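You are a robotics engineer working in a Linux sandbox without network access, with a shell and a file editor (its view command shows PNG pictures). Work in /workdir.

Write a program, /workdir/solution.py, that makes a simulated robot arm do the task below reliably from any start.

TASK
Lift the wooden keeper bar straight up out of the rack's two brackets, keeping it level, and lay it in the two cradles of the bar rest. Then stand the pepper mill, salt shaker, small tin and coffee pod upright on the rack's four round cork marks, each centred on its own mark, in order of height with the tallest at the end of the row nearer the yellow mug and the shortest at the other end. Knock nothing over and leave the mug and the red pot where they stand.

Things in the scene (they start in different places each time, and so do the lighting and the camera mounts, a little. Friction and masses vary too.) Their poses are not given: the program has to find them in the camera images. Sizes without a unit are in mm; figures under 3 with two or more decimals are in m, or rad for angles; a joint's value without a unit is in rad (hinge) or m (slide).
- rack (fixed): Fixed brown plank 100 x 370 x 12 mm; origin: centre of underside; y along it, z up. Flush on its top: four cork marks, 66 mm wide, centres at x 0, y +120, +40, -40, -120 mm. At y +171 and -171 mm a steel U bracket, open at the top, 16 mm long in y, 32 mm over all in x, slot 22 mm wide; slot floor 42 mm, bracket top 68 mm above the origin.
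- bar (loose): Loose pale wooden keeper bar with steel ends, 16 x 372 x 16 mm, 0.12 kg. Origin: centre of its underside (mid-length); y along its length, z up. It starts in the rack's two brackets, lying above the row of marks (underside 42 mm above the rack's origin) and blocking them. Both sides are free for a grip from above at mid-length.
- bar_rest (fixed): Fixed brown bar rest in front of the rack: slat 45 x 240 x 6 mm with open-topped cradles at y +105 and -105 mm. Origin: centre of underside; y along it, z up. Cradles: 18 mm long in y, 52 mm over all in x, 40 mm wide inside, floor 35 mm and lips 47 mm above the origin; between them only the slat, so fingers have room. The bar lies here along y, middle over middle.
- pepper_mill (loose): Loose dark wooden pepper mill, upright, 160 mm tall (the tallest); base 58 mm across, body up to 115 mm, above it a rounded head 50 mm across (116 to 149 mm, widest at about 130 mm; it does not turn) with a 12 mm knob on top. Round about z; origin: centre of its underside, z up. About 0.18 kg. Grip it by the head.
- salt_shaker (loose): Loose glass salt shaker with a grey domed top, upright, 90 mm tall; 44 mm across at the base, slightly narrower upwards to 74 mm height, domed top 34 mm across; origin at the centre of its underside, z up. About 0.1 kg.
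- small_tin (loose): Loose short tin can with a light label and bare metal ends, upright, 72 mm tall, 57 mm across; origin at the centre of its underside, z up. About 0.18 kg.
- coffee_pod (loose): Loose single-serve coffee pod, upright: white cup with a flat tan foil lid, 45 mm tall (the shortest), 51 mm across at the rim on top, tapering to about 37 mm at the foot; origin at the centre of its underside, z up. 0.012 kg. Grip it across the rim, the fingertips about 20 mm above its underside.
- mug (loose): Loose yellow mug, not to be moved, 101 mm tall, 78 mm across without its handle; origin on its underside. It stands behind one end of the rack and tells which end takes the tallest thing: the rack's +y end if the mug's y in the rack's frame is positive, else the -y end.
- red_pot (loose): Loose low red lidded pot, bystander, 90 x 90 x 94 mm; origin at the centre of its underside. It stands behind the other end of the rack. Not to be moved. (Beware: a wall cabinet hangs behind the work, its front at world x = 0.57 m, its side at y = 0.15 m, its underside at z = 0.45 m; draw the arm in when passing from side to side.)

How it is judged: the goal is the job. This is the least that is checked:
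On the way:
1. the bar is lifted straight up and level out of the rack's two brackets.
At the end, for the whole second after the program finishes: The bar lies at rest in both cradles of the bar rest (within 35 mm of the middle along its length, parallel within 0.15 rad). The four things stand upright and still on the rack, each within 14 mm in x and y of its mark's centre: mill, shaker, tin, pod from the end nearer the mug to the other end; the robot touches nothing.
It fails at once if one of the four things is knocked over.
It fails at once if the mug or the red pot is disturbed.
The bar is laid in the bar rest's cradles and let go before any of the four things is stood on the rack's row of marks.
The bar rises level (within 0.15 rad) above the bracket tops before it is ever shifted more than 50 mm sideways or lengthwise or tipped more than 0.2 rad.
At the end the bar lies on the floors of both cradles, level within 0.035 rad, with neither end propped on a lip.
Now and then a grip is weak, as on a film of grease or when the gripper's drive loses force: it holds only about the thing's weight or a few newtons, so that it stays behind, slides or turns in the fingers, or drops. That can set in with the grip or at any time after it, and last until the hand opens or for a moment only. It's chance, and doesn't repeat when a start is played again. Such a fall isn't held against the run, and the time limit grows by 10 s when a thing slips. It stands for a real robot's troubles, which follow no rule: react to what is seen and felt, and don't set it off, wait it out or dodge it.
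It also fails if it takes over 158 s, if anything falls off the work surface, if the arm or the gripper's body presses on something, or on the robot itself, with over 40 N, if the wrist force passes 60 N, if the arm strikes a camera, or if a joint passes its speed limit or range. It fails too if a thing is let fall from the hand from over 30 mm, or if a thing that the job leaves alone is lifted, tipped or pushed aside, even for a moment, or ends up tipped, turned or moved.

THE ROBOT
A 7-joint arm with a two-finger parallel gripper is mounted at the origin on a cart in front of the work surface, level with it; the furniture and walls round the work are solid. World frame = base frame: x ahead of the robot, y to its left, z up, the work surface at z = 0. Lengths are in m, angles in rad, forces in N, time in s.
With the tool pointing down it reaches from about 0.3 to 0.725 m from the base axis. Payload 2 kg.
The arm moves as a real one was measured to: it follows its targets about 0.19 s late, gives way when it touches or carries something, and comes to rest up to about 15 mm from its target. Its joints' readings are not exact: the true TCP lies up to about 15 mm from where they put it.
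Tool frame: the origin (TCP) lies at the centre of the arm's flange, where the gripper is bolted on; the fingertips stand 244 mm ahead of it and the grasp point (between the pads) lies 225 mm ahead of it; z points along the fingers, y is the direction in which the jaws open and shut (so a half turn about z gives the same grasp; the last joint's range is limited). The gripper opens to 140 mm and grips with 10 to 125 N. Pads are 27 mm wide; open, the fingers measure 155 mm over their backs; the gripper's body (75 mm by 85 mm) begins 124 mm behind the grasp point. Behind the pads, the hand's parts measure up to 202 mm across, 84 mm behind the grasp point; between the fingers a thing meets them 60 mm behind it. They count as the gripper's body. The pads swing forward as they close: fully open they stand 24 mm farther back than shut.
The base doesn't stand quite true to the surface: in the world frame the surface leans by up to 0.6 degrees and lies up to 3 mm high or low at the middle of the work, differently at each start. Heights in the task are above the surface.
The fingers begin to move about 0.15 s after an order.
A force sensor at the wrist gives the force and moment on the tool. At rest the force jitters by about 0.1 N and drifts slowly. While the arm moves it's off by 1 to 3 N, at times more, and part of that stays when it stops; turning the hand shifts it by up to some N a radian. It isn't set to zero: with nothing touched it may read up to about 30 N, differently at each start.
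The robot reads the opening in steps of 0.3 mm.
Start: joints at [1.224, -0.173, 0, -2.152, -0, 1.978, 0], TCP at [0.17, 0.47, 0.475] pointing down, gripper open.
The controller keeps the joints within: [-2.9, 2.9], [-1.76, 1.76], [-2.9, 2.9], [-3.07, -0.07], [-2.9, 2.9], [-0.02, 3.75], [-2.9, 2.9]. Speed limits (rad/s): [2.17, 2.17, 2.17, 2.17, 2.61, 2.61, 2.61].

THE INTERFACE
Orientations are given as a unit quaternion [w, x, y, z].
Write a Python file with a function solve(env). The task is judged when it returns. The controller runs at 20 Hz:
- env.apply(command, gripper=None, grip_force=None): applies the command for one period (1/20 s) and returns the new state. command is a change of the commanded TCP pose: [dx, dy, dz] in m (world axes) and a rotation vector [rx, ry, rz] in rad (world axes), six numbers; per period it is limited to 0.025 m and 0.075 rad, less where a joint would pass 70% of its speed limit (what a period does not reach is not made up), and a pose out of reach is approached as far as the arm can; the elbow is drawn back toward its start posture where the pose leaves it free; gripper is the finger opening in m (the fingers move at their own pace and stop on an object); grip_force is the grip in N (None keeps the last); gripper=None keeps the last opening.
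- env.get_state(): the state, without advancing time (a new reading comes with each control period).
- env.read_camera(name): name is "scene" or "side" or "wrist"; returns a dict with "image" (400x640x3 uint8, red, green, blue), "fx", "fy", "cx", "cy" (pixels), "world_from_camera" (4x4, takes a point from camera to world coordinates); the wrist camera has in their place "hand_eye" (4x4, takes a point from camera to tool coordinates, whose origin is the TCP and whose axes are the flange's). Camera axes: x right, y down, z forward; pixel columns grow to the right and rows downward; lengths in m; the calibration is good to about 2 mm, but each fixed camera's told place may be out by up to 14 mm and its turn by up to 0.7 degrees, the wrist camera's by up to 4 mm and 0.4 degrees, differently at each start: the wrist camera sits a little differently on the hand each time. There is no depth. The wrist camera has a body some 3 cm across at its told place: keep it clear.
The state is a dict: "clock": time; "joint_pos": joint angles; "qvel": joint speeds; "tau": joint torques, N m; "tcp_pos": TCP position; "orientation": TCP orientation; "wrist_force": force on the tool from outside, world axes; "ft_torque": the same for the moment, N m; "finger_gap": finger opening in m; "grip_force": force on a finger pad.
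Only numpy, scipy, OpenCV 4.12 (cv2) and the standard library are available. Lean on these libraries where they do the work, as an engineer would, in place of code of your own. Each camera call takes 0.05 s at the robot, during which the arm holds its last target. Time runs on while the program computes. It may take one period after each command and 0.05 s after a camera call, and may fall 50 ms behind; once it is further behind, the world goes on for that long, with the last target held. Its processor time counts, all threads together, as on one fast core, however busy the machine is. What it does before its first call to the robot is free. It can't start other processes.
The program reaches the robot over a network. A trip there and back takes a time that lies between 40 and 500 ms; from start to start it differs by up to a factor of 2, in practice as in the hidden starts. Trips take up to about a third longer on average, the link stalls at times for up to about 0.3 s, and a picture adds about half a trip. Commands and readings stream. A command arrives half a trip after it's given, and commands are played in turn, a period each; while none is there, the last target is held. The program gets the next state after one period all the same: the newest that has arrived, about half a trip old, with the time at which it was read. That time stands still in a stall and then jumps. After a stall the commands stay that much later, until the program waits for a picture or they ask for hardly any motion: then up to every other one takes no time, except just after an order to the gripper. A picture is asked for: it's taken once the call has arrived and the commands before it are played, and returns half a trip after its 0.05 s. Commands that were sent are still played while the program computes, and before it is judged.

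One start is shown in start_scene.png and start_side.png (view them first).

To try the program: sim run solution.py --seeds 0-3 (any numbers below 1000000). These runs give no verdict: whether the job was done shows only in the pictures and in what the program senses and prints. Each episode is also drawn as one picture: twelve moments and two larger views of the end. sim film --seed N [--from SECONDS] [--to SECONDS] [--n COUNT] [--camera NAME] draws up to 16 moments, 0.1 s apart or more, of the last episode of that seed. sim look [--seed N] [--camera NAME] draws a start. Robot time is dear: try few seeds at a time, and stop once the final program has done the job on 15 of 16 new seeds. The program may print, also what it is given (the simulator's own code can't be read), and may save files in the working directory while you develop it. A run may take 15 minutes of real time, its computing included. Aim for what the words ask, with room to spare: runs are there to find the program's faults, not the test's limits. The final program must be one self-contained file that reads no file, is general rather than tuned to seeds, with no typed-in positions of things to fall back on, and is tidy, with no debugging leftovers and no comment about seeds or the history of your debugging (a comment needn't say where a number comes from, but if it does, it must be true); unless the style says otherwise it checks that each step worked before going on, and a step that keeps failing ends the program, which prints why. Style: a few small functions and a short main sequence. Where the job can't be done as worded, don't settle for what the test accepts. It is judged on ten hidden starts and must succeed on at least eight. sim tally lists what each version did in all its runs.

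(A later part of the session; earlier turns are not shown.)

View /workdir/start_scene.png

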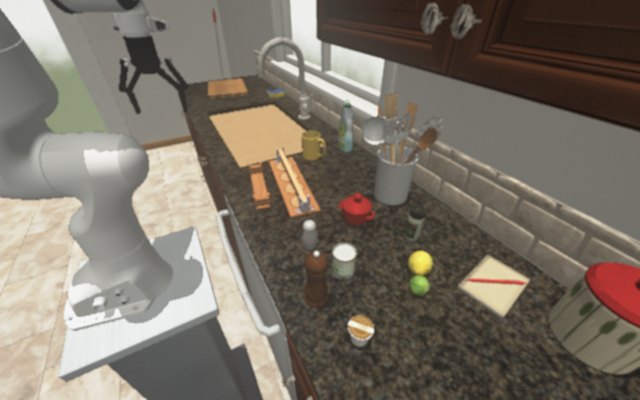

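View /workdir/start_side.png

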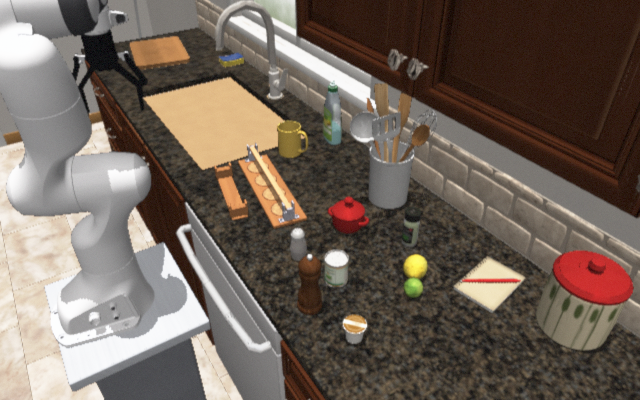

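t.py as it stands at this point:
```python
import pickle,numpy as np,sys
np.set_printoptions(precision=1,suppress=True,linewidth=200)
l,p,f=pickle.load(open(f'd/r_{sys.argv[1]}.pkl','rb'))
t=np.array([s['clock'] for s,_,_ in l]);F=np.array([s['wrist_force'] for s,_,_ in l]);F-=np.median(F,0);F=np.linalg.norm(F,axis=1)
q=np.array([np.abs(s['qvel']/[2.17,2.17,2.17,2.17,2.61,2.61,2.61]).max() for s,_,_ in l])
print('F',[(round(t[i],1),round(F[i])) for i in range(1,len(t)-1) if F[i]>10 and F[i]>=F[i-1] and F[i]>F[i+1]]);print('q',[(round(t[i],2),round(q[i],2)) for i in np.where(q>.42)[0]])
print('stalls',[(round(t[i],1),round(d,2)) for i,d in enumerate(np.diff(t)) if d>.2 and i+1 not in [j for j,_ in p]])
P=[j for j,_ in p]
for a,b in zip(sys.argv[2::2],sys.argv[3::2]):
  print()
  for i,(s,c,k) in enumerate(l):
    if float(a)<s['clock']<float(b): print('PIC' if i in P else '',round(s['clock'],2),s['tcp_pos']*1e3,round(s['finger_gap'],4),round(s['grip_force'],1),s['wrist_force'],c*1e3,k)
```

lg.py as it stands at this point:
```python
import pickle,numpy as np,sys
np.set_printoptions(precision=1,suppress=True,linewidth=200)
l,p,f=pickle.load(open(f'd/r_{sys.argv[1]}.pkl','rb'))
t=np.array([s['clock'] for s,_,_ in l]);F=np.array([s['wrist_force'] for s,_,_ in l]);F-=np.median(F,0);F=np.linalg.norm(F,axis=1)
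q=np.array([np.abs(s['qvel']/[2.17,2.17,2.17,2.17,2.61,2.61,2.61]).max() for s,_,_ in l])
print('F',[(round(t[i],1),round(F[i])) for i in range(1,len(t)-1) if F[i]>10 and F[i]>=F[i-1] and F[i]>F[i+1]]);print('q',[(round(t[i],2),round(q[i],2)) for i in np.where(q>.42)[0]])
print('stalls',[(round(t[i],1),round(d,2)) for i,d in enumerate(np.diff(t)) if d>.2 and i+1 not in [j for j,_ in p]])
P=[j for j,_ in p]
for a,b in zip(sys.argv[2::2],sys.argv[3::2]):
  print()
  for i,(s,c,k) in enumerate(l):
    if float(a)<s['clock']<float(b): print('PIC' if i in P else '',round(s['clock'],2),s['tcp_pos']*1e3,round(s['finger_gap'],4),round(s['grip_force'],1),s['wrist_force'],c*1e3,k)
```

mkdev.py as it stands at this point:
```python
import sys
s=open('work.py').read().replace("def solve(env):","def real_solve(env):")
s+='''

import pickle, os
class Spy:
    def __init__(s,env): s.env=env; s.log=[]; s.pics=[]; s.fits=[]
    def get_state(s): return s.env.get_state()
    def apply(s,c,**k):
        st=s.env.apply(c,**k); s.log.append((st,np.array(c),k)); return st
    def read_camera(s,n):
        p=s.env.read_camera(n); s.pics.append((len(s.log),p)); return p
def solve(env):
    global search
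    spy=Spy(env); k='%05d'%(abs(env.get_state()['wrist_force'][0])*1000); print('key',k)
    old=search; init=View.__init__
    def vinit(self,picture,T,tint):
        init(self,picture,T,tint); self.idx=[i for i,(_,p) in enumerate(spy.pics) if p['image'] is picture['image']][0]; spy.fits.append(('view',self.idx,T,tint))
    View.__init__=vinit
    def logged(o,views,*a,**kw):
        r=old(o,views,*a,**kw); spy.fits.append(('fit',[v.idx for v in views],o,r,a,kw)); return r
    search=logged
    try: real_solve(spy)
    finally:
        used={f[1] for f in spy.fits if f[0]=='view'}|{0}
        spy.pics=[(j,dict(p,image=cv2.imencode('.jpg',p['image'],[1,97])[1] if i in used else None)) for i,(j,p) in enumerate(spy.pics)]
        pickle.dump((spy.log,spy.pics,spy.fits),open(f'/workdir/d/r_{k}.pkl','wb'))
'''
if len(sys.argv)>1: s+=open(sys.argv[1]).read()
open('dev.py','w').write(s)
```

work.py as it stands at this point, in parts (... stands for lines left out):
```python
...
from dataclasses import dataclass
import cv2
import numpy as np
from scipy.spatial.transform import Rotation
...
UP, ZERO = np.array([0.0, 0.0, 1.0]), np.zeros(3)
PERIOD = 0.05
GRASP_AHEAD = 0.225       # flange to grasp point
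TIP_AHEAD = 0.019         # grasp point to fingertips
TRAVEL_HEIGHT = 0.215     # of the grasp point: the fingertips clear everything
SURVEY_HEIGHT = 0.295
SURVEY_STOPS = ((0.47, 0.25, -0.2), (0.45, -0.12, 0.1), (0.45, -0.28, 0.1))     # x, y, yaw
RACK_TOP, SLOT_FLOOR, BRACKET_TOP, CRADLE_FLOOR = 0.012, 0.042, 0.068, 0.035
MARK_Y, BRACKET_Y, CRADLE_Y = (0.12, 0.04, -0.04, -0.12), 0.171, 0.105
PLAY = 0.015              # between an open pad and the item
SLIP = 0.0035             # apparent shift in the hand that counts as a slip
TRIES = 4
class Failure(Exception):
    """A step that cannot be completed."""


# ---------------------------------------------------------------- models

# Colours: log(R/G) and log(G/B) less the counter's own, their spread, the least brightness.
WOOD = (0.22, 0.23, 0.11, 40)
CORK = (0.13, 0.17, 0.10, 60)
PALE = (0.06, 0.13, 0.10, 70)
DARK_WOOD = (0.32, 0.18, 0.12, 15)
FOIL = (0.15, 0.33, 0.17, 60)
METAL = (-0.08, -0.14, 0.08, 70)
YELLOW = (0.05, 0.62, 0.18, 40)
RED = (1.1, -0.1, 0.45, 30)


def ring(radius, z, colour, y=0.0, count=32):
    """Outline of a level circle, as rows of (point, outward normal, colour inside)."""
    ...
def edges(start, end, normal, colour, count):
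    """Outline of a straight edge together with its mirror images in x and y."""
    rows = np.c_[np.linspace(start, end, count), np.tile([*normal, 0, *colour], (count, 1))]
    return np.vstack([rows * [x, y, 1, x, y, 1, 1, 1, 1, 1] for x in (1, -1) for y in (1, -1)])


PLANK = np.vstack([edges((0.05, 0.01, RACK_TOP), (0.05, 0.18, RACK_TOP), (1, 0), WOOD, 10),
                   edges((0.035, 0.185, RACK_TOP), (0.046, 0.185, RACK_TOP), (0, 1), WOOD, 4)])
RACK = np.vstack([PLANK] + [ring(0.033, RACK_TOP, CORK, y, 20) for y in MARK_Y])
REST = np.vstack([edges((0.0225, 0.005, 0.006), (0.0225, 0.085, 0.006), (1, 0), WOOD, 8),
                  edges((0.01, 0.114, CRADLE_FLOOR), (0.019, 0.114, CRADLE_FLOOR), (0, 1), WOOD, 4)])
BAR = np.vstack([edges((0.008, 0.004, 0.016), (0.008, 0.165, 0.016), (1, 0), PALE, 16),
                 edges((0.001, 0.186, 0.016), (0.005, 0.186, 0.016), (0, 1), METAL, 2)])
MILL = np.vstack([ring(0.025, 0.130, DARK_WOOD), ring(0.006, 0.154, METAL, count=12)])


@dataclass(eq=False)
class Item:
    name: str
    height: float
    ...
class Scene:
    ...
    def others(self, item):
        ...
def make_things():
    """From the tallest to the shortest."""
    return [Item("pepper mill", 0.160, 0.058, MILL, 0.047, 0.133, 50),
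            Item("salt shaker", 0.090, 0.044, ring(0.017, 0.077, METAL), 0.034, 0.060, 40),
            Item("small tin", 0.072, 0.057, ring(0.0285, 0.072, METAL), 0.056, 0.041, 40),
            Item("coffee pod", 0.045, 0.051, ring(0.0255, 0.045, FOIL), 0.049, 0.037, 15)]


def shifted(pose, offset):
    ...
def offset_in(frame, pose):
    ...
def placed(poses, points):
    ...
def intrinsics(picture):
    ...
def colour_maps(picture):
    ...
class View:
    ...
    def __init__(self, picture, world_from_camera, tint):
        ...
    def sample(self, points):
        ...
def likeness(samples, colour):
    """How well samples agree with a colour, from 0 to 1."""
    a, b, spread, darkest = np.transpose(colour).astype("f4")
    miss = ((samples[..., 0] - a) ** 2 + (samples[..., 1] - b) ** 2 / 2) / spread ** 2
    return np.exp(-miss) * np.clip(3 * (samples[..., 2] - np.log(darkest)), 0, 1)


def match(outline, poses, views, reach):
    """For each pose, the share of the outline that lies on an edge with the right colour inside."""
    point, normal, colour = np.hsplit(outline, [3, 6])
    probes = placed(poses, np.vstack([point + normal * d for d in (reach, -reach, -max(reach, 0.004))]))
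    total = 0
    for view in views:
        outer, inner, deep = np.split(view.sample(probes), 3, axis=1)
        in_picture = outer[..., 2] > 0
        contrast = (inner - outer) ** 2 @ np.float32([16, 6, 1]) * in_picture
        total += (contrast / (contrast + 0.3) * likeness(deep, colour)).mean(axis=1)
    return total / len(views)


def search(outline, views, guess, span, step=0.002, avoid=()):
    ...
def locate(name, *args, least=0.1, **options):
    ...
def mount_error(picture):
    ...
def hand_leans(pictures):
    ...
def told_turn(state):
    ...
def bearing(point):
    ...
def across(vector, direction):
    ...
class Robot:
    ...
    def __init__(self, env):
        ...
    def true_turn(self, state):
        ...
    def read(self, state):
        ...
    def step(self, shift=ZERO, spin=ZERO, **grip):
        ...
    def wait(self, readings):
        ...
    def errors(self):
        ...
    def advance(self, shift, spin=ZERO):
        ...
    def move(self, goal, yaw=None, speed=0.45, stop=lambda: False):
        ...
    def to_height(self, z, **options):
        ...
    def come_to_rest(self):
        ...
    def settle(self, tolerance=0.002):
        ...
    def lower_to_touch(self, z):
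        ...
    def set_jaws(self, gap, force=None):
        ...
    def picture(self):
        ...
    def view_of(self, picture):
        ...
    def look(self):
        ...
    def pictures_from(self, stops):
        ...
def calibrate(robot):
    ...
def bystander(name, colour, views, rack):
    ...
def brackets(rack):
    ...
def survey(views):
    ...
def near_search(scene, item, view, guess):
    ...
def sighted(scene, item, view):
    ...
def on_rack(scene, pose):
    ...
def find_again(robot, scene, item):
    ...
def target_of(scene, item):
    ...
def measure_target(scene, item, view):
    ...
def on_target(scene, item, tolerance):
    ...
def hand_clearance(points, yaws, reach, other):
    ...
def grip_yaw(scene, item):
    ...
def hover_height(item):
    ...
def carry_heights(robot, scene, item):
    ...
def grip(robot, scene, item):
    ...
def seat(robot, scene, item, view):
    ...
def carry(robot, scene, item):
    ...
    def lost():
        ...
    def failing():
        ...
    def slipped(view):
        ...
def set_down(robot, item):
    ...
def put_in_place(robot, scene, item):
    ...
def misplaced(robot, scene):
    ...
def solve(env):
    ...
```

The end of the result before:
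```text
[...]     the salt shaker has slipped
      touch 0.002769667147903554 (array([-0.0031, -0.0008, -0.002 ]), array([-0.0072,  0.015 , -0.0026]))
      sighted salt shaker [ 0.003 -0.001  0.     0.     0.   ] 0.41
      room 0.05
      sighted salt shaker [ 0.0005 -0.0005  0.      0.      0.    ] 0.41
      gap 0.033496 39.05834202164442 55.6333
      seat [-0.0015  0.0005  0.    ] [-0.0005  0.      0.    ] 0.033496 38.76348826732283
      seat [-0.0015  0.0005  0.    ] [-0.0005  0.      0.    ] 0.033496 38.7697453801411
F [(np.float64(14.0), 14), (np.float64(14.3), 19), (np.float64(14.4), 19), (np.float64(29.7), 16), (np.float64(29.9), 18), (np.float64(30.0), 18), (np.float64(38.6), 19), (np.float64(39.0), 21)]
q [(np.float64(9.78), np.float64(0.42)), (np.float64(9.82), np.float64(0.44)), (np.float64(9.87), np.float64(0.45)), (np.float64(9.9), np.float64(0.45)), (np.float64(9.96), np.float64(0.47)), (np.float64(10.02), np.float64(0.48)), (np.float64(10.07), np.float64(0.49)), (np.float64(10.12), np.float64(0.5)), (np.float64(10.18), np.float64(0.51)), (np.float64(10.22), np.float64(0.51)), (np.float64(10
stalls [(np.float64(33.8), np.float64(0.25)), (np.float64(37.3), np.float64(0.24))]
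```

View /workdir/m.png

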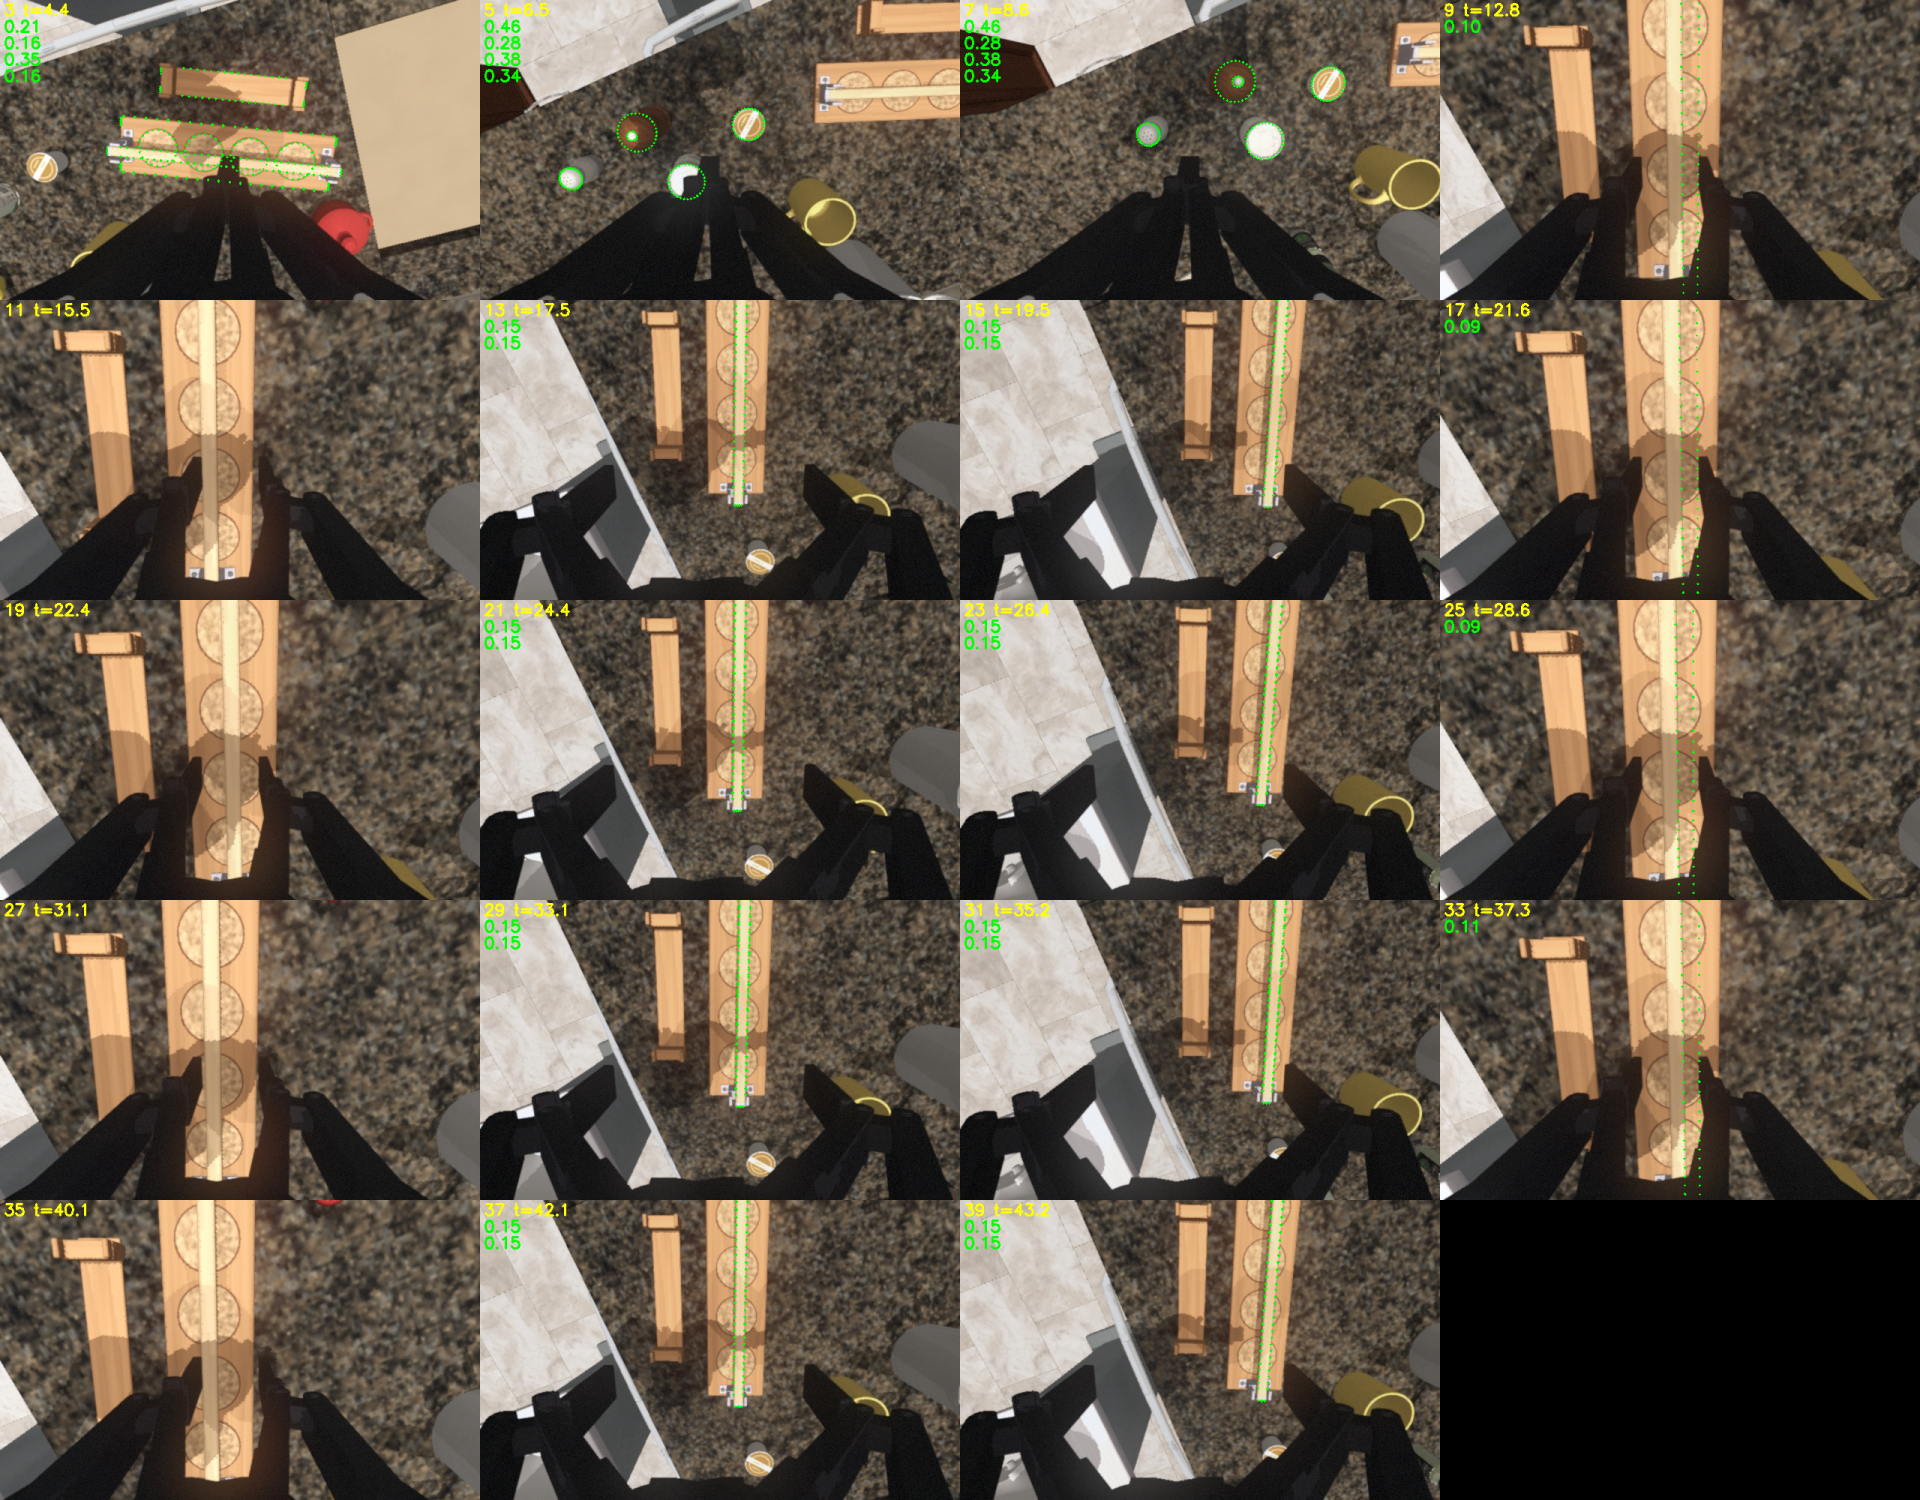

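```bash
cd /workdir; cat > off.py <<'E'
import pickle,work
from work import *
np.set_printoptions(precision=3,suppress=True,linewidth=200)
def load(k):
    log,pics,fits=pickle.load(open(f'd/r_{k}.pkl','rb'))
    for _,p in pics:
        if p['image'] is not None: p['image']=cv2.imdecode(p['image'],1)
    V={f[1]:View(pics[f[1]][1],f[2],f[3]) for f in fits if f[0]=='view'}
    return log,pics,[f for f in fits if f[0]=='fit'],V
KEYS='02073 00544 06599 16453 03187 07283'.split()
E
cat > t.py <<'E'
from off import *
names=dict(WOOD=WOOD,CORK=CORK,PALE=PALE,DARK=DARK_WOOD,FOIL=FOIL,METAL=METAL)
for k in KEYS:
    log,pics,F,V=load(k);S={n:[] for n in names}
    for f in F:
        o=f[2]
        if k=='16453' and len(f[1])==1 and f[1][0]>3 and len(o)==len(BAR): continue
        for i in f[1]:
            s=V[i].sample(placed(f[3][0][None],o[:,:3]-.004*o[:,3:6]))[0]
            for n,c in names.items():
                m=np.all(np.isclose(o[:,6:],c),1)&(s[:,2]>np.log(c[3]));S[n].append(s[m])
    print(k,*[(n,np.percentile(np.vstack(v)[:,0],[20,50,80]).round(2).tolist(),np.percentile(np.vstack(v)[:,1],[20,50,80]).round(2).tolist()) for n,v in S.items()],sep='\n   ')
    print('  rack z',[(round(search(RACK,[V[f[1][0]]],f[3][0],[.002,.004,.015,0,0])[0][2]*1e3,1),round(f[3][1],2)) for f in F if len(f[2])==len(RACK)])
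E
python3 t.py | sed 's/np.float64//g'; cat > t2.py <<'E'
from off import *
log,pics,F,V=load('03187')
P=[j for j,_ in pics]
for i,(s,c,k) in enumerate(log):
    if 113.2<s['clock']<118.6 and (i%2==0 or i in P or abs(c[3])>0.002): print('PIC' if i in P else '   ',round(s['clock'],2),((s['tcp_pos']+told_turn(s).apply([0,0,.225]))*1e3).round(1),s['wrist_force'].round(1),(c*1e3).round(1),k)
E
python3 t2.py
```

```text
02073
   ('WOOD', [0.18, 0.19, 0.21], [0.18, 0.2, 0.21])
   ('CORK', [-0.01, 0.07, 0.13], [0.01, 0.13, 0.15])
   ('PALE', [0.01, 0.02, 0.03], [0.1, 0.11, 0.12])
   ('DARK', [0.25, 0.27, 0.29], [0.17, 0.2, 0.24])
   ('FOIL', [0.08, 0.13, 0.15], [0.21, 0.33, 0.38])
   ('METAL', [-0.09, -0.08, -0.07], [-0.11, -0.1, -0.09])
  rack z [((3.8), 0.22), ((1.3), 0.21), ((3.8), 0.29), ((2.5), 0.24), ((3.8), 0.31), ((2.5), 0.19), ((2.5), 0.26), ((2.5), 0.14), ((2.5), 0.14), ((2.5), 0.25)]
00544
   ('WOOD', [0.16, 0.17, 0.19], [0.21, 0.23, 0.24])
   ('CORK', [-0.02, 0.1, 0.15], [-0.01, 0.14, 0.18])
   ('PALE', [0.02, 0.03, 0.05], [0.08, 0.09, 0.11])
   ('DARK', [0.28, 0.3, 0.32], [0.22, 0.25, 0.28])
   ('FOIL', [0.08, 0.14, 0.17], [0.21, 0.36, 0.46])
   ('METAL', [-0.08, -0.07, -0.07], [-0.12, -0.11, -0.1])
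  rack z [((2.5), 0.22), ((3.8), 0.21), ((5.0), 0.25), ((2.5), 0.24), ((3.8), 0.32), ((1.2), 0.22), ((1.2), 0.3), ((2.5), 0.18), ((1.2), 0.2), ((3.8), 0.28)]
06599
   ('WOOD', [0.16, 0.18, 0.21], [0.19, 0.21, 0.23])
   ('CORK', [0.0, 0.11, 0.16], [0.01, 0.12, 0.14])
   ('PALE', [0.03, 0.04, 0.08], [0.07, 0.08, 0.13])
   ('DARK', [0.24, 0.27, 0.29], [0.17, 0.2, 0.24])
   ('FOIL', [0.08, 0.14, 0.17], [0.18, 0.34, 0.4])
   ('METAL', [-0.07, -0.06, -0.06], [-0.1, -0.1, -0.1])
  rack z [((2.5), 0.24), ((2.5), 0.21), ((5.0), 0.27), ((2.5), 0.25), ((2.5), 0.3), ((1.2), 0.21), ((1.2), 0.24), ((2.5), 0.15), ((-0.0), 0.18), ((1.2), 0.26)]
16453
   ('WOOD', [0.13, 0.14, 0.2], [0.16, 0.18, 0.2])
   ('CORK', [0.03, 0.07, 0.11], [0.09, 0.12, 0.14])
   ('PALE', [-0.04, -0.01, 0.04], [0.07, 0.08, 0.09])
   ('DARK', [0.25, 0.27, 0.3], [0.16, 0.2, 0.23])
   ('FOIL', [0.05, 0.09, 0.11], [0.16, 0.26, 0.33])
   ('METAL', [-0.09, -0.08, -0.07], [-0.15, -0.12, -0.11])
  rack z [((1.2), 0.16)]
03187
   ('WOOD', [0.16, 0.18, 0.22], [0.2, 0.22, 0.24])
   ('CORK', [-0.06, 0.04, 0.11], [-0.03, 0.1, 0.15])
   ('PALE', [-0.02, 0.02, 0.06], [0.06, 0.08, 0.12])
   ('DARK', [0.29, 0.31, 0.33], [0.2, 0.24, 0.27])
   ('FOIL', [0.08, 0.14, 0.18], [0.2, 0.37, 0.43])
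   ('METAL', [-0.09, -0.07, -0.07], [-0.12, -0.11, -0.1])
  rack z [((2.5), 0.24), ((3.8), 0.2), ((5.0), 0.16), ((3.8), 0.21), ((3.7), 0.16), ((2.5), 0.25), ((2.5), 0.3), ((2.5), 0.19), ((2.5), 0.25), ((2.5), 0.18), ((2.5), 0.25), ((3.8), 0.29)]
07283
   ('WOOD', [0.13, 0.14, 0.16], [0.18, 0.19, 0.21])
   ('CORK', [-0.03, 0.06, 0.1], [-0.0, 0.13, 0.17])
   ('PALE', [-0.03, 0.0, 0.03], [0.05, 0.06, 0.07])
   ('DARK', [0.29, 0.31, 0.33], [0.24, 0.26, 0.29])
   ('FOIL', [0.08, 0.14, 0.19], [0.22, 0.4, 0.48])
   ('METAL', [-0.08, -0.07, -0.07], [-0.13, -0.12, -0.11])
  rack z [((8.8), 0.16), ((8.8), 0.16), ((8.8), 0.2), ((7.5), 0.17), ((8.8), 0.23), ((6.2), 0.17), ((7.5), 0.21), ((8.8), 0.13), ((7.5), 0.18), ((8.8), 0.2)]
PIC 113.41 [498.1 185.4 148.5] [  4.  -18.6  -4.3] [0. 0. 0. 0. 0. 0.] {}
    113.46 [498.7 185.6 148.4] [  4.2 -18.9  -4.4] [0. 0. 0. 0. 0. 0.] {}
    113.56 [499.5 185.7 148.3] [  4.2 -19.   -4.2] [0. 0. 0. 0. 0. 0.] {}
PIC 113.81 [499.9 185.3 148.5] [  4.2 -19.4  -3.7] [-0.2 -0.1  0.3 -1.3 -0.2 -0.3] {}
    113.85 [499.9 185.3 148.5] [  4.1 -19.3  -3.6] [-0.5 -0.5  0.3 -1.3 -0.2 -0.7] {}
    113.95 [499.8 185.5 148.5] [  3.9 -19.1  -3.7] [-0.2 -0.1  0.3 -1.3 -0.2 -0.3] {}
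    114.05 [499.9 185.3 148.5] [  4.  -19.2  -4. ] [-0.1  0.1 -2.1 -1.3 -0.2 -1.1] {}
    114.15 [499.9 184.5 148.4] [  3.9 -18.7  -4.1] [-0.1  0.1 -4.1 -1.2 -0.2 -1. ] {}
    114.25 [500.  183.6 148.3] [  3.6 -19.   -4. ] [-0.1  0.2 -5.4 -1.  -0.2 -0.9] {}
    114.34 [499.9 183.  147.4] [  3.9 -19.1  -3.9] [-0.1  0.2 -5.8 -0.8 -0.2 -0.8] {}
    114.46 [498.3 182.1 142.6] [  4.6 -19.9  -2.8] [-0.1  0.2 -5.4 -0.5 -0.4 -0.6] {}
    114.55 [496.2 181.2 135.1] [  3.9 -19.   -3.4] [-0.1  0.1 -4.1  0.  -1.2 -0.5] {}
    114.65 [495.5 180.9 124.2] [  4.5 -19.3  -4.4] [-0.1  0.1 -2.1  0.4 -1.6 -0.3] {}
PIC 114.95 [495.2 181.5  95.4] [  3.9 -19.   -4.9] [0. 0. 0. 0. 0. 0.] {}
    115.06 [495.2 181.8  93.1] [  4.2 -18.8  -5.1] [0. 0. 0. 0. 0. 0.] {}
    115.15 [495.4 181.9  93.1] [  4.1 -19.   -4.5] [ -0.6  -0.3   1.3   8.5 -20.    0.7] {}
PIC 115.39 [499.4 183.1  93.9] [  4.4 -19.2  -4.1] [0. 0. 0. 0. 0. 0.] {}
    115.44 [500.7 183.6  94.3] [  5.1 -18.6  -3.8] [0. 0. 0. 0. 0. 0.] {}
    115.54 [501.7 184.1  94.6] [  4.1 -19.4  -4.3] [0. 0. 0. 0. 0. 0.] {}
    115.6 [501.9 184.1  94.6] [  4.  -19.   -4.5] [-4.  -1.1 -0.   2.2 -6.4  0.7] {}
PIC 115.83 [502.4 184.1  93.6] [  4.  -19.1  -4.1] [0. 0. 0. 0. 0. 0.] {}
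    115.95 [501.5 184.1  92.1] [  4.3 -18.7  -4.3] [0. 0. 0. 0. 0. 0.] {}
    116.04 [501.1 184.1  91.6] [  3.9 -18.7  -4.2] [-2.5 -1.   2.6  1.6 -1.6 -0.2] {}
PIC 116.28 [501.  183.5  92.1] [  4.1 -18.8  -4.5] [0. 0. 0. 0. 0. 0.] {}
    116.33 [500.9 183.3  92.5] [  3.7 -18.8  -4.2] [0. 0. 0. 0. 0. 0.] {}
    116.43 [500.5 183.   93.7] [  4.4 -18.9  -3.9] [0. 0. 0. 0. 0. 0.] {}
    116.53 [500.3 182.8  94.4] [  4.1 -18.7  -4.1] [0. 0. 0. 0. 0. 0.] {}
    116.63 [500.1 182.6  94.6] [  4.3 -19.2  -3.9] [-0.  -0.  -1.7  0.3  0.3 -0. ] {}
    116.73 [500.  182.4  94.6] [  4.5 -18.7  -4.2] [-0.   0.  -2.6  0.3  0.3 -0. ] {}
    116.83 [499.8 182.2  94.2] [  4.2 -19.1  -4. ] [ 0.   0.  -1.7  0.4  0.3 -0. ] {}
    116.93 [499.3 181.9  92.9] [  3.7 -19.   -3.6] [ 0.   0.  -1.2  0.4  0.3 -0. ] {}
    117.03 [498.4 181.6  90.8] [  3.9 -19.1  -3.8] [ 0.1  0.1 -1.2  0.4  0.4 -0. ] {}
    117.13 [496.9 181.   88.3] [  3.9 -19.3  -3.5] [ 0.2  0.1 -1.2  0.4  0.5 -0. ] {}
    117.23 [496.1 180.7  86.4] [  3.6 -18.2  -4.6] [ 0.3  0.1 -1.2  0.4  0.5 -0. ] {}
    117.33 [495.8 180.6  84.5] [  4.1 -19.1  -3.9] [ 0.4  0.1 -1.2  0.4  0.5 -0. ] {}
    117.43 [495.9 180.8  82.5] [  3.9 -18.6  -4.3] [ 0.4  0.1 -1.2  0.3  0.5 -0. ] {}
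    117.52 [496.2 181.   80.6] [  2.8 -19.7   7.9] [ 0.4  0.1 -1.2  0.3  0.5 -0.1] {}
    117.63 [496.5 181.1  80.6] [  2.5 -19.4   1.7] [ 0.3  0.1  4.   0.3  0.5 -0.1] {}
    117.73 [496.5 181.1  80.6] [  2.6 -19.3   2.8] [ 0.3  0.1  1.8  0.3  0.6 -0.1] {}
    117.83 [496.6 181.2  80.7] [  3.  -19.2  -0.4] [0. 0. 0. 0. 0. 0.] {}
    117.93 [496.8 181.2  80.8] [  4.  -19.2  -4.4] [0. 0. 0. 0. 0. 0.] {}
    118.03 [496.9 181.   80.9] [  3.9 -19.3  -3.5] [0. 0. 0. 0. 0. 0.] {}
    118.12 [497.5 181.   81.3] [  4.4 -19.7  -3.3] [0. 0. 0. 0. 0. 0.] {}
    118.22 [498.2 181.1  81.7] [  4.5 -19.3  -3.3] [ 0.3  0.1  1.4  0.4  0.8 -0.1] {}
    118.33 [498.4 181.2  81.9] [  4.4 -19.   -3.4] [ 0.3  0.1  5.8  0.4  0.8 -0.1] {}
    118.42 [498.6 181.2  82. ] [  4.2 -18.9  -3.5] [ 0.2  0.1  8.2  0.4  0.9 -0.1] {}
    118.53 [500.5 181.9  83.6] [  3.7 -19.4  -3.2] [ 0.2  0.1  8.7  0.4  1.  -0.1] {}
```

```bash
cd /workdir; cat > t.py <<'E'
from off import *
log,pics,F,V=load('03187');T=[]
for f in F:
    i=f[1][0];t=log[min(pics[i][0],len(log)-1)][0]['clock']
    if 32<t<37 and (not T or i!=last):
        last=i;im=cv2.resize(pics[i][1]['image'][160:320,230:390,::-1],None,fx=3,fy=3,interpolation=cv2.INTER_CUBIC)
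        P=placed(f[3][0][None],f[2][:,:3])[0]@V[i].matrix[:,:3].T+V[i].matrix[:,3]
        for u in P[:,:2]/P[:,2:]: cv2.circle(im,tuple(((u-[230,160])*3+1).astype(int)),1,(0,255,0),-1)
        T.append(im);print(t,f[3])
cv2.imwrite('m.png',np.hstack(T))
E
python3 t.py; python3 lg.py 03187 45.4 46.3 | tail -n +4 | cut -c1-60;  python3 lg.py 07283 49.3 51 | tail -n +4 | cut -c1-60
```

View /workdir/m.png

```text
32.9583 (array([ 0.443, -0.078,  0.002, -1.95 ,  0.   ]), 0.521294891834259)
34.2917 (array([ 0.449, -0.079,  0.016, -1.951,  0.   ]), 0.5440700650215149)
36.0417 (array([ 0.442, -0.078,  0.119, -1.949,  0.   ]), 0.33468714356422424)

 45.45 [444.3 -81.6 266.4] 0.0487 14.9 [  3.5 -19.2  -2.4] [
 45.5 [444.3 -81.6 266.5] 0.0487 14.9 [  3.6 -18.9  -2.1] [0
 45.55 [444.3 -81.6 266.5] 0.0487 14.9 [  3.7 -18.8  -1.9] [
PIC 45.8 [444.3 -81.6 266.2] 0.0502 0.9 [  3.9 -19.   -3.1] 
 45.85 [444.3 -81.6 266.2] 0.0502 0.9 [  4.  -18.9  -2.9] [0
 45.9 [444.3 -81.6 266.2] 0.0502 0.9 [  3.9 -18.9  -3. ] [0.
 45.96 [444.3 -81.6 266.2] 0.0502 0.8 [  3.9 -19.1  -2.9] [0

 49.31 [ 413.6 -359.   295.1] 0.0338 38.8 [-9.3 15.5  3.6] [
 49.35 [ 413.5 -359.1  295. ] 0.0338 39.1 [-9.5 15.6  5.2] [
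PIC 49.56 [ 413.2 -359.7  296.5] 0.0357 7.3 [-9.3 14.8  4.9]
 49.6 [ 413.1 -359.8  296.5] 0.0357 7.3 [-9.3 14.9  4.6] [0.
 49.65 [ 413.1 -359.8  296.5] 0.0357 7.3 [-9.3 15.   4.6] [0
 49.71 [ 413.1 -359.8  296.5] 0.0357 7.3 [-9.4 14.6  4.7] [0
PIC 50.03 [ 413.1 -360.   296.7] 0.0332 39.1 [-9.2 14.4  4.8
 50.08 [ 413.1 -360.1  296.7] 0.0332 39.0 [-9.5 15.1  4.4] [
 50.13 [ 413.1 -360.1  296.7] 0.0332 39.0 [-9.1 15.4  4.8] [
 50.18 [ 413.1 -360.1  296.7] 0.0332 39.1 [-9.6 15.1  5. ] [
 50.23 [ 413.1 -360.1  296.7] 0.0332 39.2 [-9.7 15.1  5.3] [
 50.27 [ 413.  -360.2  296.6] 0.0332 39.3 [-9.6 15.3  5.9] [
 50.33 [ 413.  -360.2  296.6] 0.0332 39.4 [-9.7 15.3  6.5] [
 50.39 [ 412.9 -360.3  296.6] 0.0332 39.5 [-10.2  15.4   6.6
 50.44 [ 412.9 -360.4  296.6] 0.0332 39.5 [-9.9 15.4  7.3] [
 50.49 [ 412.8 -360.4  296.6] 0.0332 39.6 [-9.9 15.5  7.3] [
 50.54 [ 412.8 -360.5  296.6] 0.0332 39.7 [-10.1  15.8   8.1
 50.58 [ 412.8 -360.5  296.6] 0.0332 39.8 [-10.   15.6   8.7
 50.64 [ 412.9 -360.4  296.5] 0.0332 39.9 [-9.7 15.6  9.4] [
 50.68 [ 412.9 -360.3  296.5] 0.0332 39.9 [-9.9 15.5  9.9] [
 50.73 [ 413.  -360.3  296.5] 0.0332 40.0 [-9.9 15.9 10.3] [
 50.79 [ 413.2 -360.1  296.5] 0.0332 40.1 [-9.8 15.9 10.9] [
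 50.83 [ 413.3 -360.   296.5] 0.0332 40.0 [-9.8 15.7 10.4] [
 50.89 [ 413.5 -359.8  296.5] 0.0332 39.7 [-9.5 15.9  8.7] [
 50.93 [ 413.6 -359.7  296.6] 0.0332 39.5 [-9.4 15.4  7.5] [
 50.99 [ 413.8 -359.5  296.6] 0.0332 39.3 [-9.2 15.7  6.5] [
```

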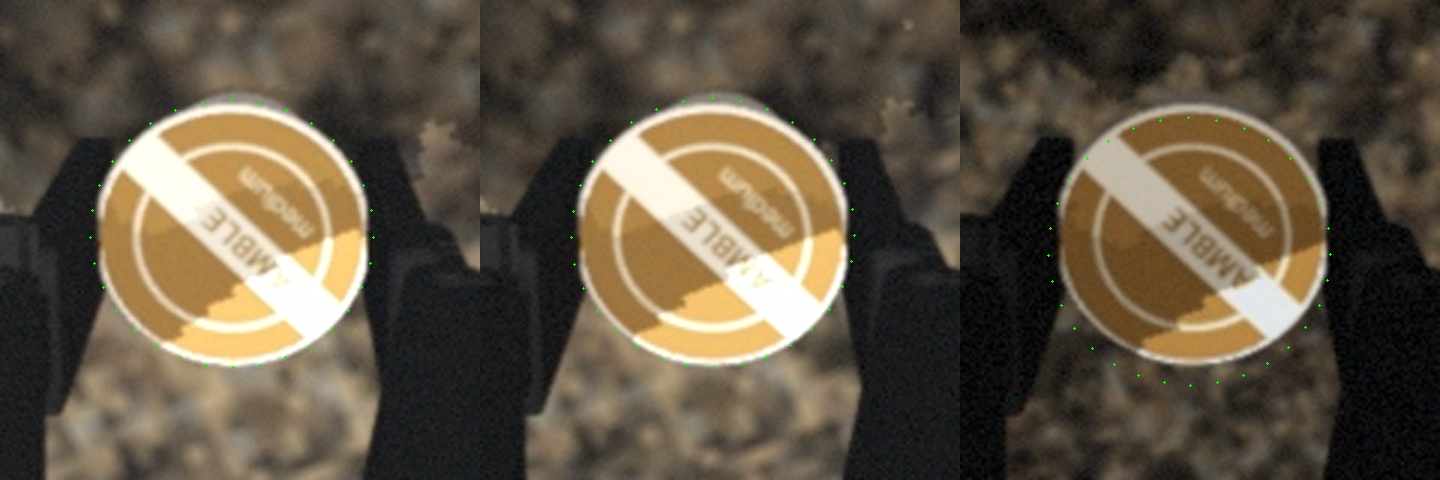

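```bash
cd /workdir; cp work.py work_old.py; python3 - <<'E'
s=open('work.py').read()
def rep(a,b):
    global s
    assert s.count(a)==1,(s.count(a),a)
    s=s.replace(a,b)
rep("WOOD = (0.22, 0.23, 0.11, 40)","WOOD = (0.18, 0.21, 0.10, 40)")
rep("CORK = (0.13, 0.17, 0.10, 60)","CORK = (0.10, 0.14, 0.09, 60)")
rep("PALE = (0.06, 0.13, 0.10, 70)","PALE = (0.015, 0.08, 0.08, 70)")
rep("DARK_WOOD = (0.32, 0.18,","DARK_WOOD = (0.30, 0.22,")
rep("FOIL = (0.15, 0.33, 0.17, 60)","FOIL = (0.13, 0.34, 0.14, 60)")
rep("METAL = (-0.08, -0.14, 0.08, 70)","METAL = (-0.08, -0.12, 0.07, 70)")
rep("ring(0.0255,","ring(0.025,")
rep('''    probes = placed(poses, np.vstack([point + normal * d for d in (reach, -reach, -max(reach, 0.004))]))
    total = 0
    for view in views:
        outer, inner, deep = np.split(view.sample(probes), 3, axis=1)
        in_picture = outer[..., 2] > 0
        contrast = (inner - outer) ** 2 @ np.float32([16, 6, 1]) * in_picture
        total += (contrast / (contrast + 0.3) * likeness(deep, colour)).mean(axis=1)
    return total / len(views)
''','''    wide = max(reach, 0.003)
    probes = placed(poses, np.vstack([point + normal * d for d in (reach, -reach, wide, -wide)]))
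    total = 0
    for view in views:
        outer, inner, far_out, far_in = np.split(view.sample(probes), 4, axis=1)
        edge = (2 * contrast(outer, inner) + contrast(far_out, far_in)) / 3
        in_picture = far_out[..., 2] > 0
        total += (edge * likeness(far_in, colour) * in_picture).mean(axis=1)
    return total / len(views)
''')
rep("def match(",'''def contrast(a, b):
    """How much two sets of samples differ, from 0 to 1."""
    difference = (a - b) ** 2 @ np.float32([24, 8, 1])
    return difference / (difference + 0.2)


def match(''')
open('work.py','w').write(s)
E
cat > t.py <<'E'
from off import *
import work_old as W
T=make_things();TO=W.make_things()
pairs=[('plank',W.PLANK,PLANK),('rack',W.RACK,RACK),('rest',W.REST,REST),('bar',W.BAR,BAR)]+[(a.name,b.outline,a.outline) for a,b in zip(T,TO)]
R={}
for k in KEYS:
    log,pics,F,V=load(k)
    for f in F:
        n,_,o=[p for p in pairs if p[1].shape==f[2].shape and np.allclose(p[1],f[2])][0]
        kw={a:b for a,b in f[5].items()};vs=[V[i] for i in f[1]]
        p,s=search(o,vs,*f[4],**kw)
        d=np.abs(offset_in(f[3][0],p)).max()
        if d>.0017: print(k,n,f[1],(p-f[3][0])*1e3,round(f[3][1],2),round(s,2))
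        alt=0
        if n=='bar' and len(vs)==1: alt=max(search(o,vs,shifted(p,[sg*.017,0,0]),[.008,0,0,.04,0])[1] for sg in(1,-1))
        if n not in('bar','rack','rest','plank') and len(vs)==2: alt=search(o,vs,*f[4],avoid=list(kw['avoid'])[:2]+[p])[1]
        R.setdefault((n,len(vs)),[]).append((s,alt/s))
for n,v in R.items(): v=np.array(v);print(n,len(v),'min/med',v[:,0].min().round(2),np.median(v[:,0]).round(2),'worst alt ratio',np.sort(v[:,1])[-4:])
E
python3 t.py
```

```text
02073 pepper mill [5, 7] [-20.938 -44.375   0.      0.      0.   ] 0.36 0.12
02073 small tin [5, 7] [ 48.437 375.625   0.      0.      0.   ] 0.33 0.1
02073 coffee pod [5, 7] [ 44.688 283.125   0.      0.      0.   ] 0.3 0.06
02073 salt shaker [5, 7] [120.938 272.812   0.      0.      0.   ] 0.2 0.16
02073 coffee pod [100] [1.228 1.869 0.    0.    0.   ] 0.27 0.35
00544 pepper mill [5, 7] [-3.437 58.437  0.     0.     0.   ] 0.43 0.15
00544 small tin [5, 7] [-53.125 233.75    0.      0.      0.   ] 0.39 0.11
00544 coffee pod [5, 7] [ 96.25  265.312   0.      0.      0.   ] 0.42 0.1
00544 salt shaker [5, 7] [-0.938 91.25   0.     0.     0.   ] 0.31 0.15
00544 coffee pod [82] [-1.205 -1.673  0.     0.     0.   ] 0.43 0.56
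00544 coffee pod [84] [-0.743 -1.857  0.     0.     0.   ] 0.44 0.53
00544 coffee pod [84] [-0.743 -1.857  0.     0.     0.   ] 0.44 0.53
00544 coffee pod [93] [-0.457 -2.508  0.     0.     0.   ] 0.41 0.44
00544 coffee pod [95] [-1.202 -1.675  0.     0.     0.   ] 0.29 0.39
06599 pepper mill [5, 7] [ 56.25  236.562   0.      0.      0.   ] 0.53 0.11
06599 small tin [5, 7] [ 17.813 356.562   0.      0.      0.   ] 0.37 0.08
06599 coffee pod [5, 7] [ 53.437 110.313   0.      0.      0.   ] 0.31 0.07
06599 salt shaker [5, 7] [-13.75  207.812   0.      0.      0.   ] 0.19 0.13
06599 coffee pod [77] [-1.204 -1.673  0.     0.     0.   ] 0.56 0.67
06599 coffee pod [88] [ 0.041 -2.061  0.     0.     0.   ] 0.21 0.21
16453 pepper mill [5, 7] [ 31.25  191.875   0.      0.      0.   ] 0.46 0.09
16453 small tin [5, 7] [-37.812 223.437   0.      0.      0.   ] 0.28 0.08
16453 coffee pod [5, 7] [ 46.25 121.25   0.     0.     0.  ] 0.38 0.07
16453 salt shaker [5, 7] [ 47.5   126.562   0.      0.      0.   ] 0.34 0.07
16453 bar [9] [-14.405   5.724   0.      2.688   0.   ] 0.1 0.17
16453 bar [13, 15] [ 0.223  1.53   2.812  2.016 10.081] 0.15 0.36
16453 bar [17] [-14.353   5.851   0.      5.376   0.   ] 0.09 0.17
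16453 bar [21, 23] [  0.784   2.92    2.813   0.    -10.081] 0.15 0.37
16453 bar [25] [-14.372   5.805   0.      5.376   0.   ] 0.09 0.17
16453 bar [33] [-13.905   5.625   0.      8.065   0.   ] 0.11 0.18
03187 pepper mill [5, 7] [-23.125  32.812   0.      0.      0.   ] 0.33 0.12
03187 small tin [5, 7] [ 36.875 371.875   0.      0.      0.   ] 0.46 0.09
03187 coffee pod [5, 7] [128.125  25.625   0.      0.      0.   ] 0.4 0.16
03187 salt shaker [5, 7] [ 93.125 268.438   0.      0.      0.   ] 0.37 0.13
03187 coffee pod [35] [2.223 2.882 0.    0.    0.   ] 0.33 0.46
03187 coffee pod [35] [2.223 2.882 0.    0.    0.   ] 0.33 0.46
03187 coffee pod [74] [-2.057 -1.421  0.     0.     0.   ] 0.48 0.54
03187 coffee pod [74] [-2.057 -1.421  0.     0.     0.   ] 0.48 0.54
07283 plank [3] [ 2.258 -0.287  0.     2.027  0.   ] 0.18 0.35
07283 rest [3] [ -4.534 -16.95    0.      0.      0.   ] 0.34 0.53
07283 pepper mill [5, 7] [-14.063 -43.75    0.      0.      0.   ] 0.45 0.18
07283 small tin [5, 7] [ 89.375 240.312   0.      0.      0.   ] 0.51 0.1
07283 coffee pod [5, 7] [  9.375 250.625   0.      0.      0.   ] 0.37 0.07
07283 salt shaker [5, 7] [ 29.063 366.875   0.      0.      0.   ] 0.32 0.14
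07283 rest [24] [0.511 2.194 0.    0.    0.   ] 0.4 0.62
07283 coffee pod [97] [-1.501 -1.658  0.     0.     0.   ] 0.43 0.46
07283 coffee pod [97] [-1.501 -1.658  0.     0.     0.   ] 0.43 0.46
('plank', 1) 6 min/med 0.35 0.5 worst alt ratio [0. 0. 0. 0.]
('rack', 1) 53 min/med 0.18 0.32 worst alt ratio [0. 0. 0. 0.]
('rest', 1) 21 min/med 0.34 0.53 worst alt ratio [0. 0. 0. 0.]
('bar', 1) 25 min/med 0.17 0.38 worst alt ratio [0.512 0.533 0.54  0.598]
('pepper mill', 2) 6 min/med 0.09 0.12 worst alt ratio [3.956 4.138 6.41  6.503]
('small tin', 2) 6 min/med 0.08 0.09 worst alt ratio [5.44  6.512 6.991 7.405]
('coffee pod', 2) 6 min/med 0.06 0.07 worst alt ratio [5.625 5.86  5.863 6.827]
('salt shaker', 2) 6 min/med 0.07 0.13 worst alt ratio [3.331 3.75  4.385 7.391]
('pepper mill', 1) 50 min/med 0.49 0.69 worst alt ratio [0. 0. 0. 0.]
('salt shaker', 1) 53 min/med 0.39 0.6 worst alt ratio [0. 0. 0. 0.]
('small tin', 1) 50 min/med 0.44 0.67 worst alt ratio [0. 0. 0. 0.]
('coffee pod', 1) 69 min/med 0.18 0.53 worst alt ratio [0. 0. 0. 0.]
('bar', 2) 8 min/med 0.36 0.36 worst alt ratio [0. 0. 0. 0.]
```

```bash
cd /workdir; cat > t.py <<'E'
from off import *
T=make_things();out=[]
for k,i,o in (('07283',3,REST),('07283',24,REST),('06599',88,T[3].outline),('06599',77,T[3].outline),('00544',93,T[3].outline),('03187',74,T[3].outline),('07283',97,T[3].outline),('02073',100,T[3].outline)):
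    log,pics,F,V=load(k)
    f=[f for f in F if f[1]==[i] and len(f[2])==len(o) and f[2][0,2]==o[0,2]][0]
    p,s=search(o,[V[i]],*f[4],**f[5])
    def px(p):
        P=placed(p[None],o[:,:3])[0]@V[i].matrix[:,:3].T+V[i].matrix[:,3];return P[:,:2]/P[:,2:]
    z=2 if o is REST else 4;c=px(p).mean(0)-240/z
    im=cv2.warpAffine(pics[i][1]['image'][...,::-1],np.array([[z,0,-c[0]*z],[0,z,-c[1]*z]],float),(480,480),flags=cv2.INTER_CUBIC)
    for q,col in((f[3][0],(0,0,255)),(p,(0,255,0))):
        for u in px(q): cv2.circle(im,tuple(((u-c)*z).round().astype(int)),2,col,-1)
    out.append(im)
cv2.imwrite('m.png',np.vstack([np.hstack(out[:4]),np.hstack(out[4:])]))
E
python3 t.py
```

View /workdir/m.png

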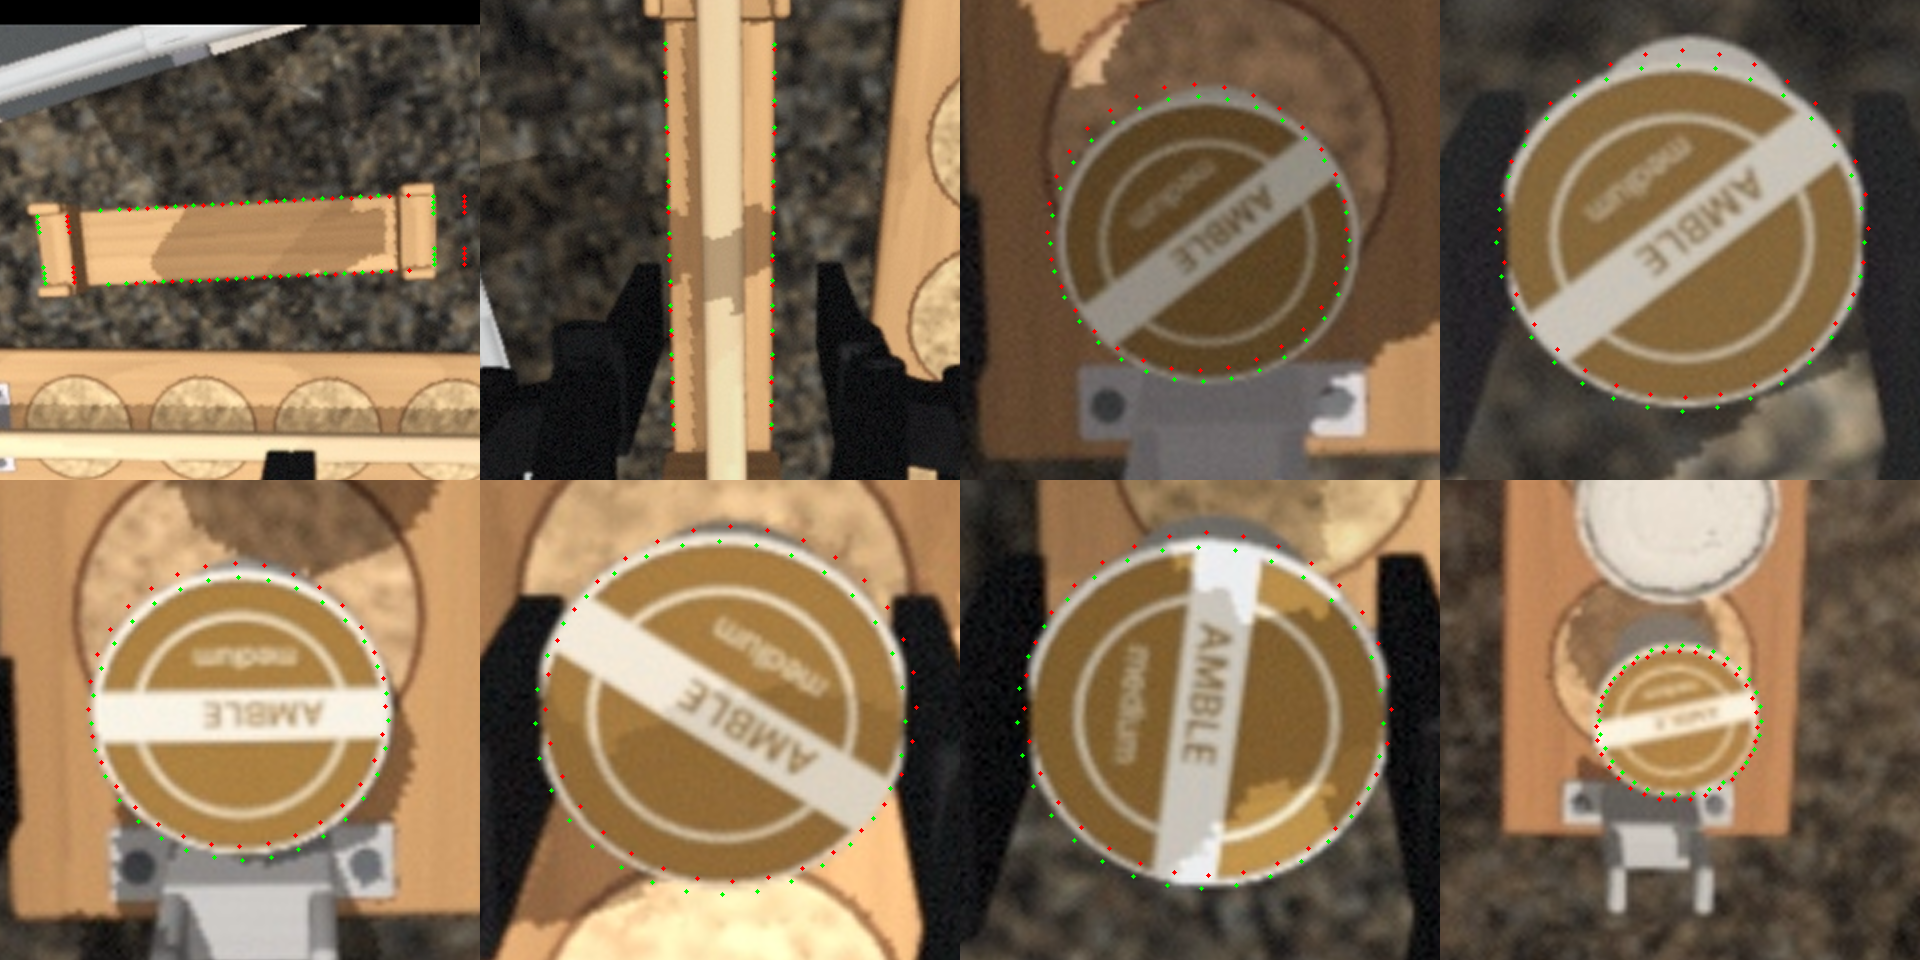

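```bash
cd /workdir; cat > t.py <<'E'
from off import *
D=[load(k) for k in KEYS if k!='16453']
for r in (.0225,.023,.0235,.024,.025):
  o=ring(r,.045,(0.13, 0.34, 0.14, 40));dev=[];sc=[];sv=[]
  for log,pics,F,V in D:
    seats=[]
    for f in F:
        if len(f[2])==32 and f[2][0,2]==.045:
            if len(f[1])==2:
                p,s=search(o,[V[i] for i in f[1]],*f[4],avoid=f[5]['avoid'][:2]);sv.append((s,np.linalg.norm(p-f[3][0])*1e3,search(o,[V[i] for i in f[1]],*f[4],avoid=f[5]['avoid'])[1]));continue
            p,s=search(o,[V[f[1][0]]],*f[4]);sc.append(s)
            if f[4][0][3]<-.5: seats.append(offset_in(f[4][0],p)[:2])
            elif seats: dev.append(np.abs(np.array(seats)-seats[0]).max());seats=[]
  print(r,np.array(dev)*1e3,np.sort(sc)[:3],np.median(sc).round(2),np.array(sv).min(0),np.array(sv).max(0))
E
python3 t.py
```

```text
0.0225 [4.  1.5 0.5 1.  0.  1.5 5.  0.5] [0.458 0.458 0.462] 0.56 [0.392 0.442 0.082] [0.651 1.398 0.164]
0.023 [0.5 2.  0.5 1.  0.  2.  1.5 0.5] [0.449 0.449 0.469] 0.58 [0.458 0.625 0.079] [0.627 1.562 0.167]
0.0235 [0.5 3.5 1.  1.  0.  2.5 3.  2.5] [0.417 0.417 0.439] 0.57 [0.488 0.625 0.075] [0.61  1.822 0.167]
0.024 [0.5 1.  0.5 1.  0.  2.5 2.5 0.5] [0.447 0.454 0.467] 0.58 [0.472 0.699 0.074] [0.588 2.441 0.166]
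0.025 [1.  1.  1.5 1.  0.  2.5 2.  1.5] [0.318 0.325 0.346] 0.54 [0.355 0.312 0.062] [0.49  1.562 0.161]
```

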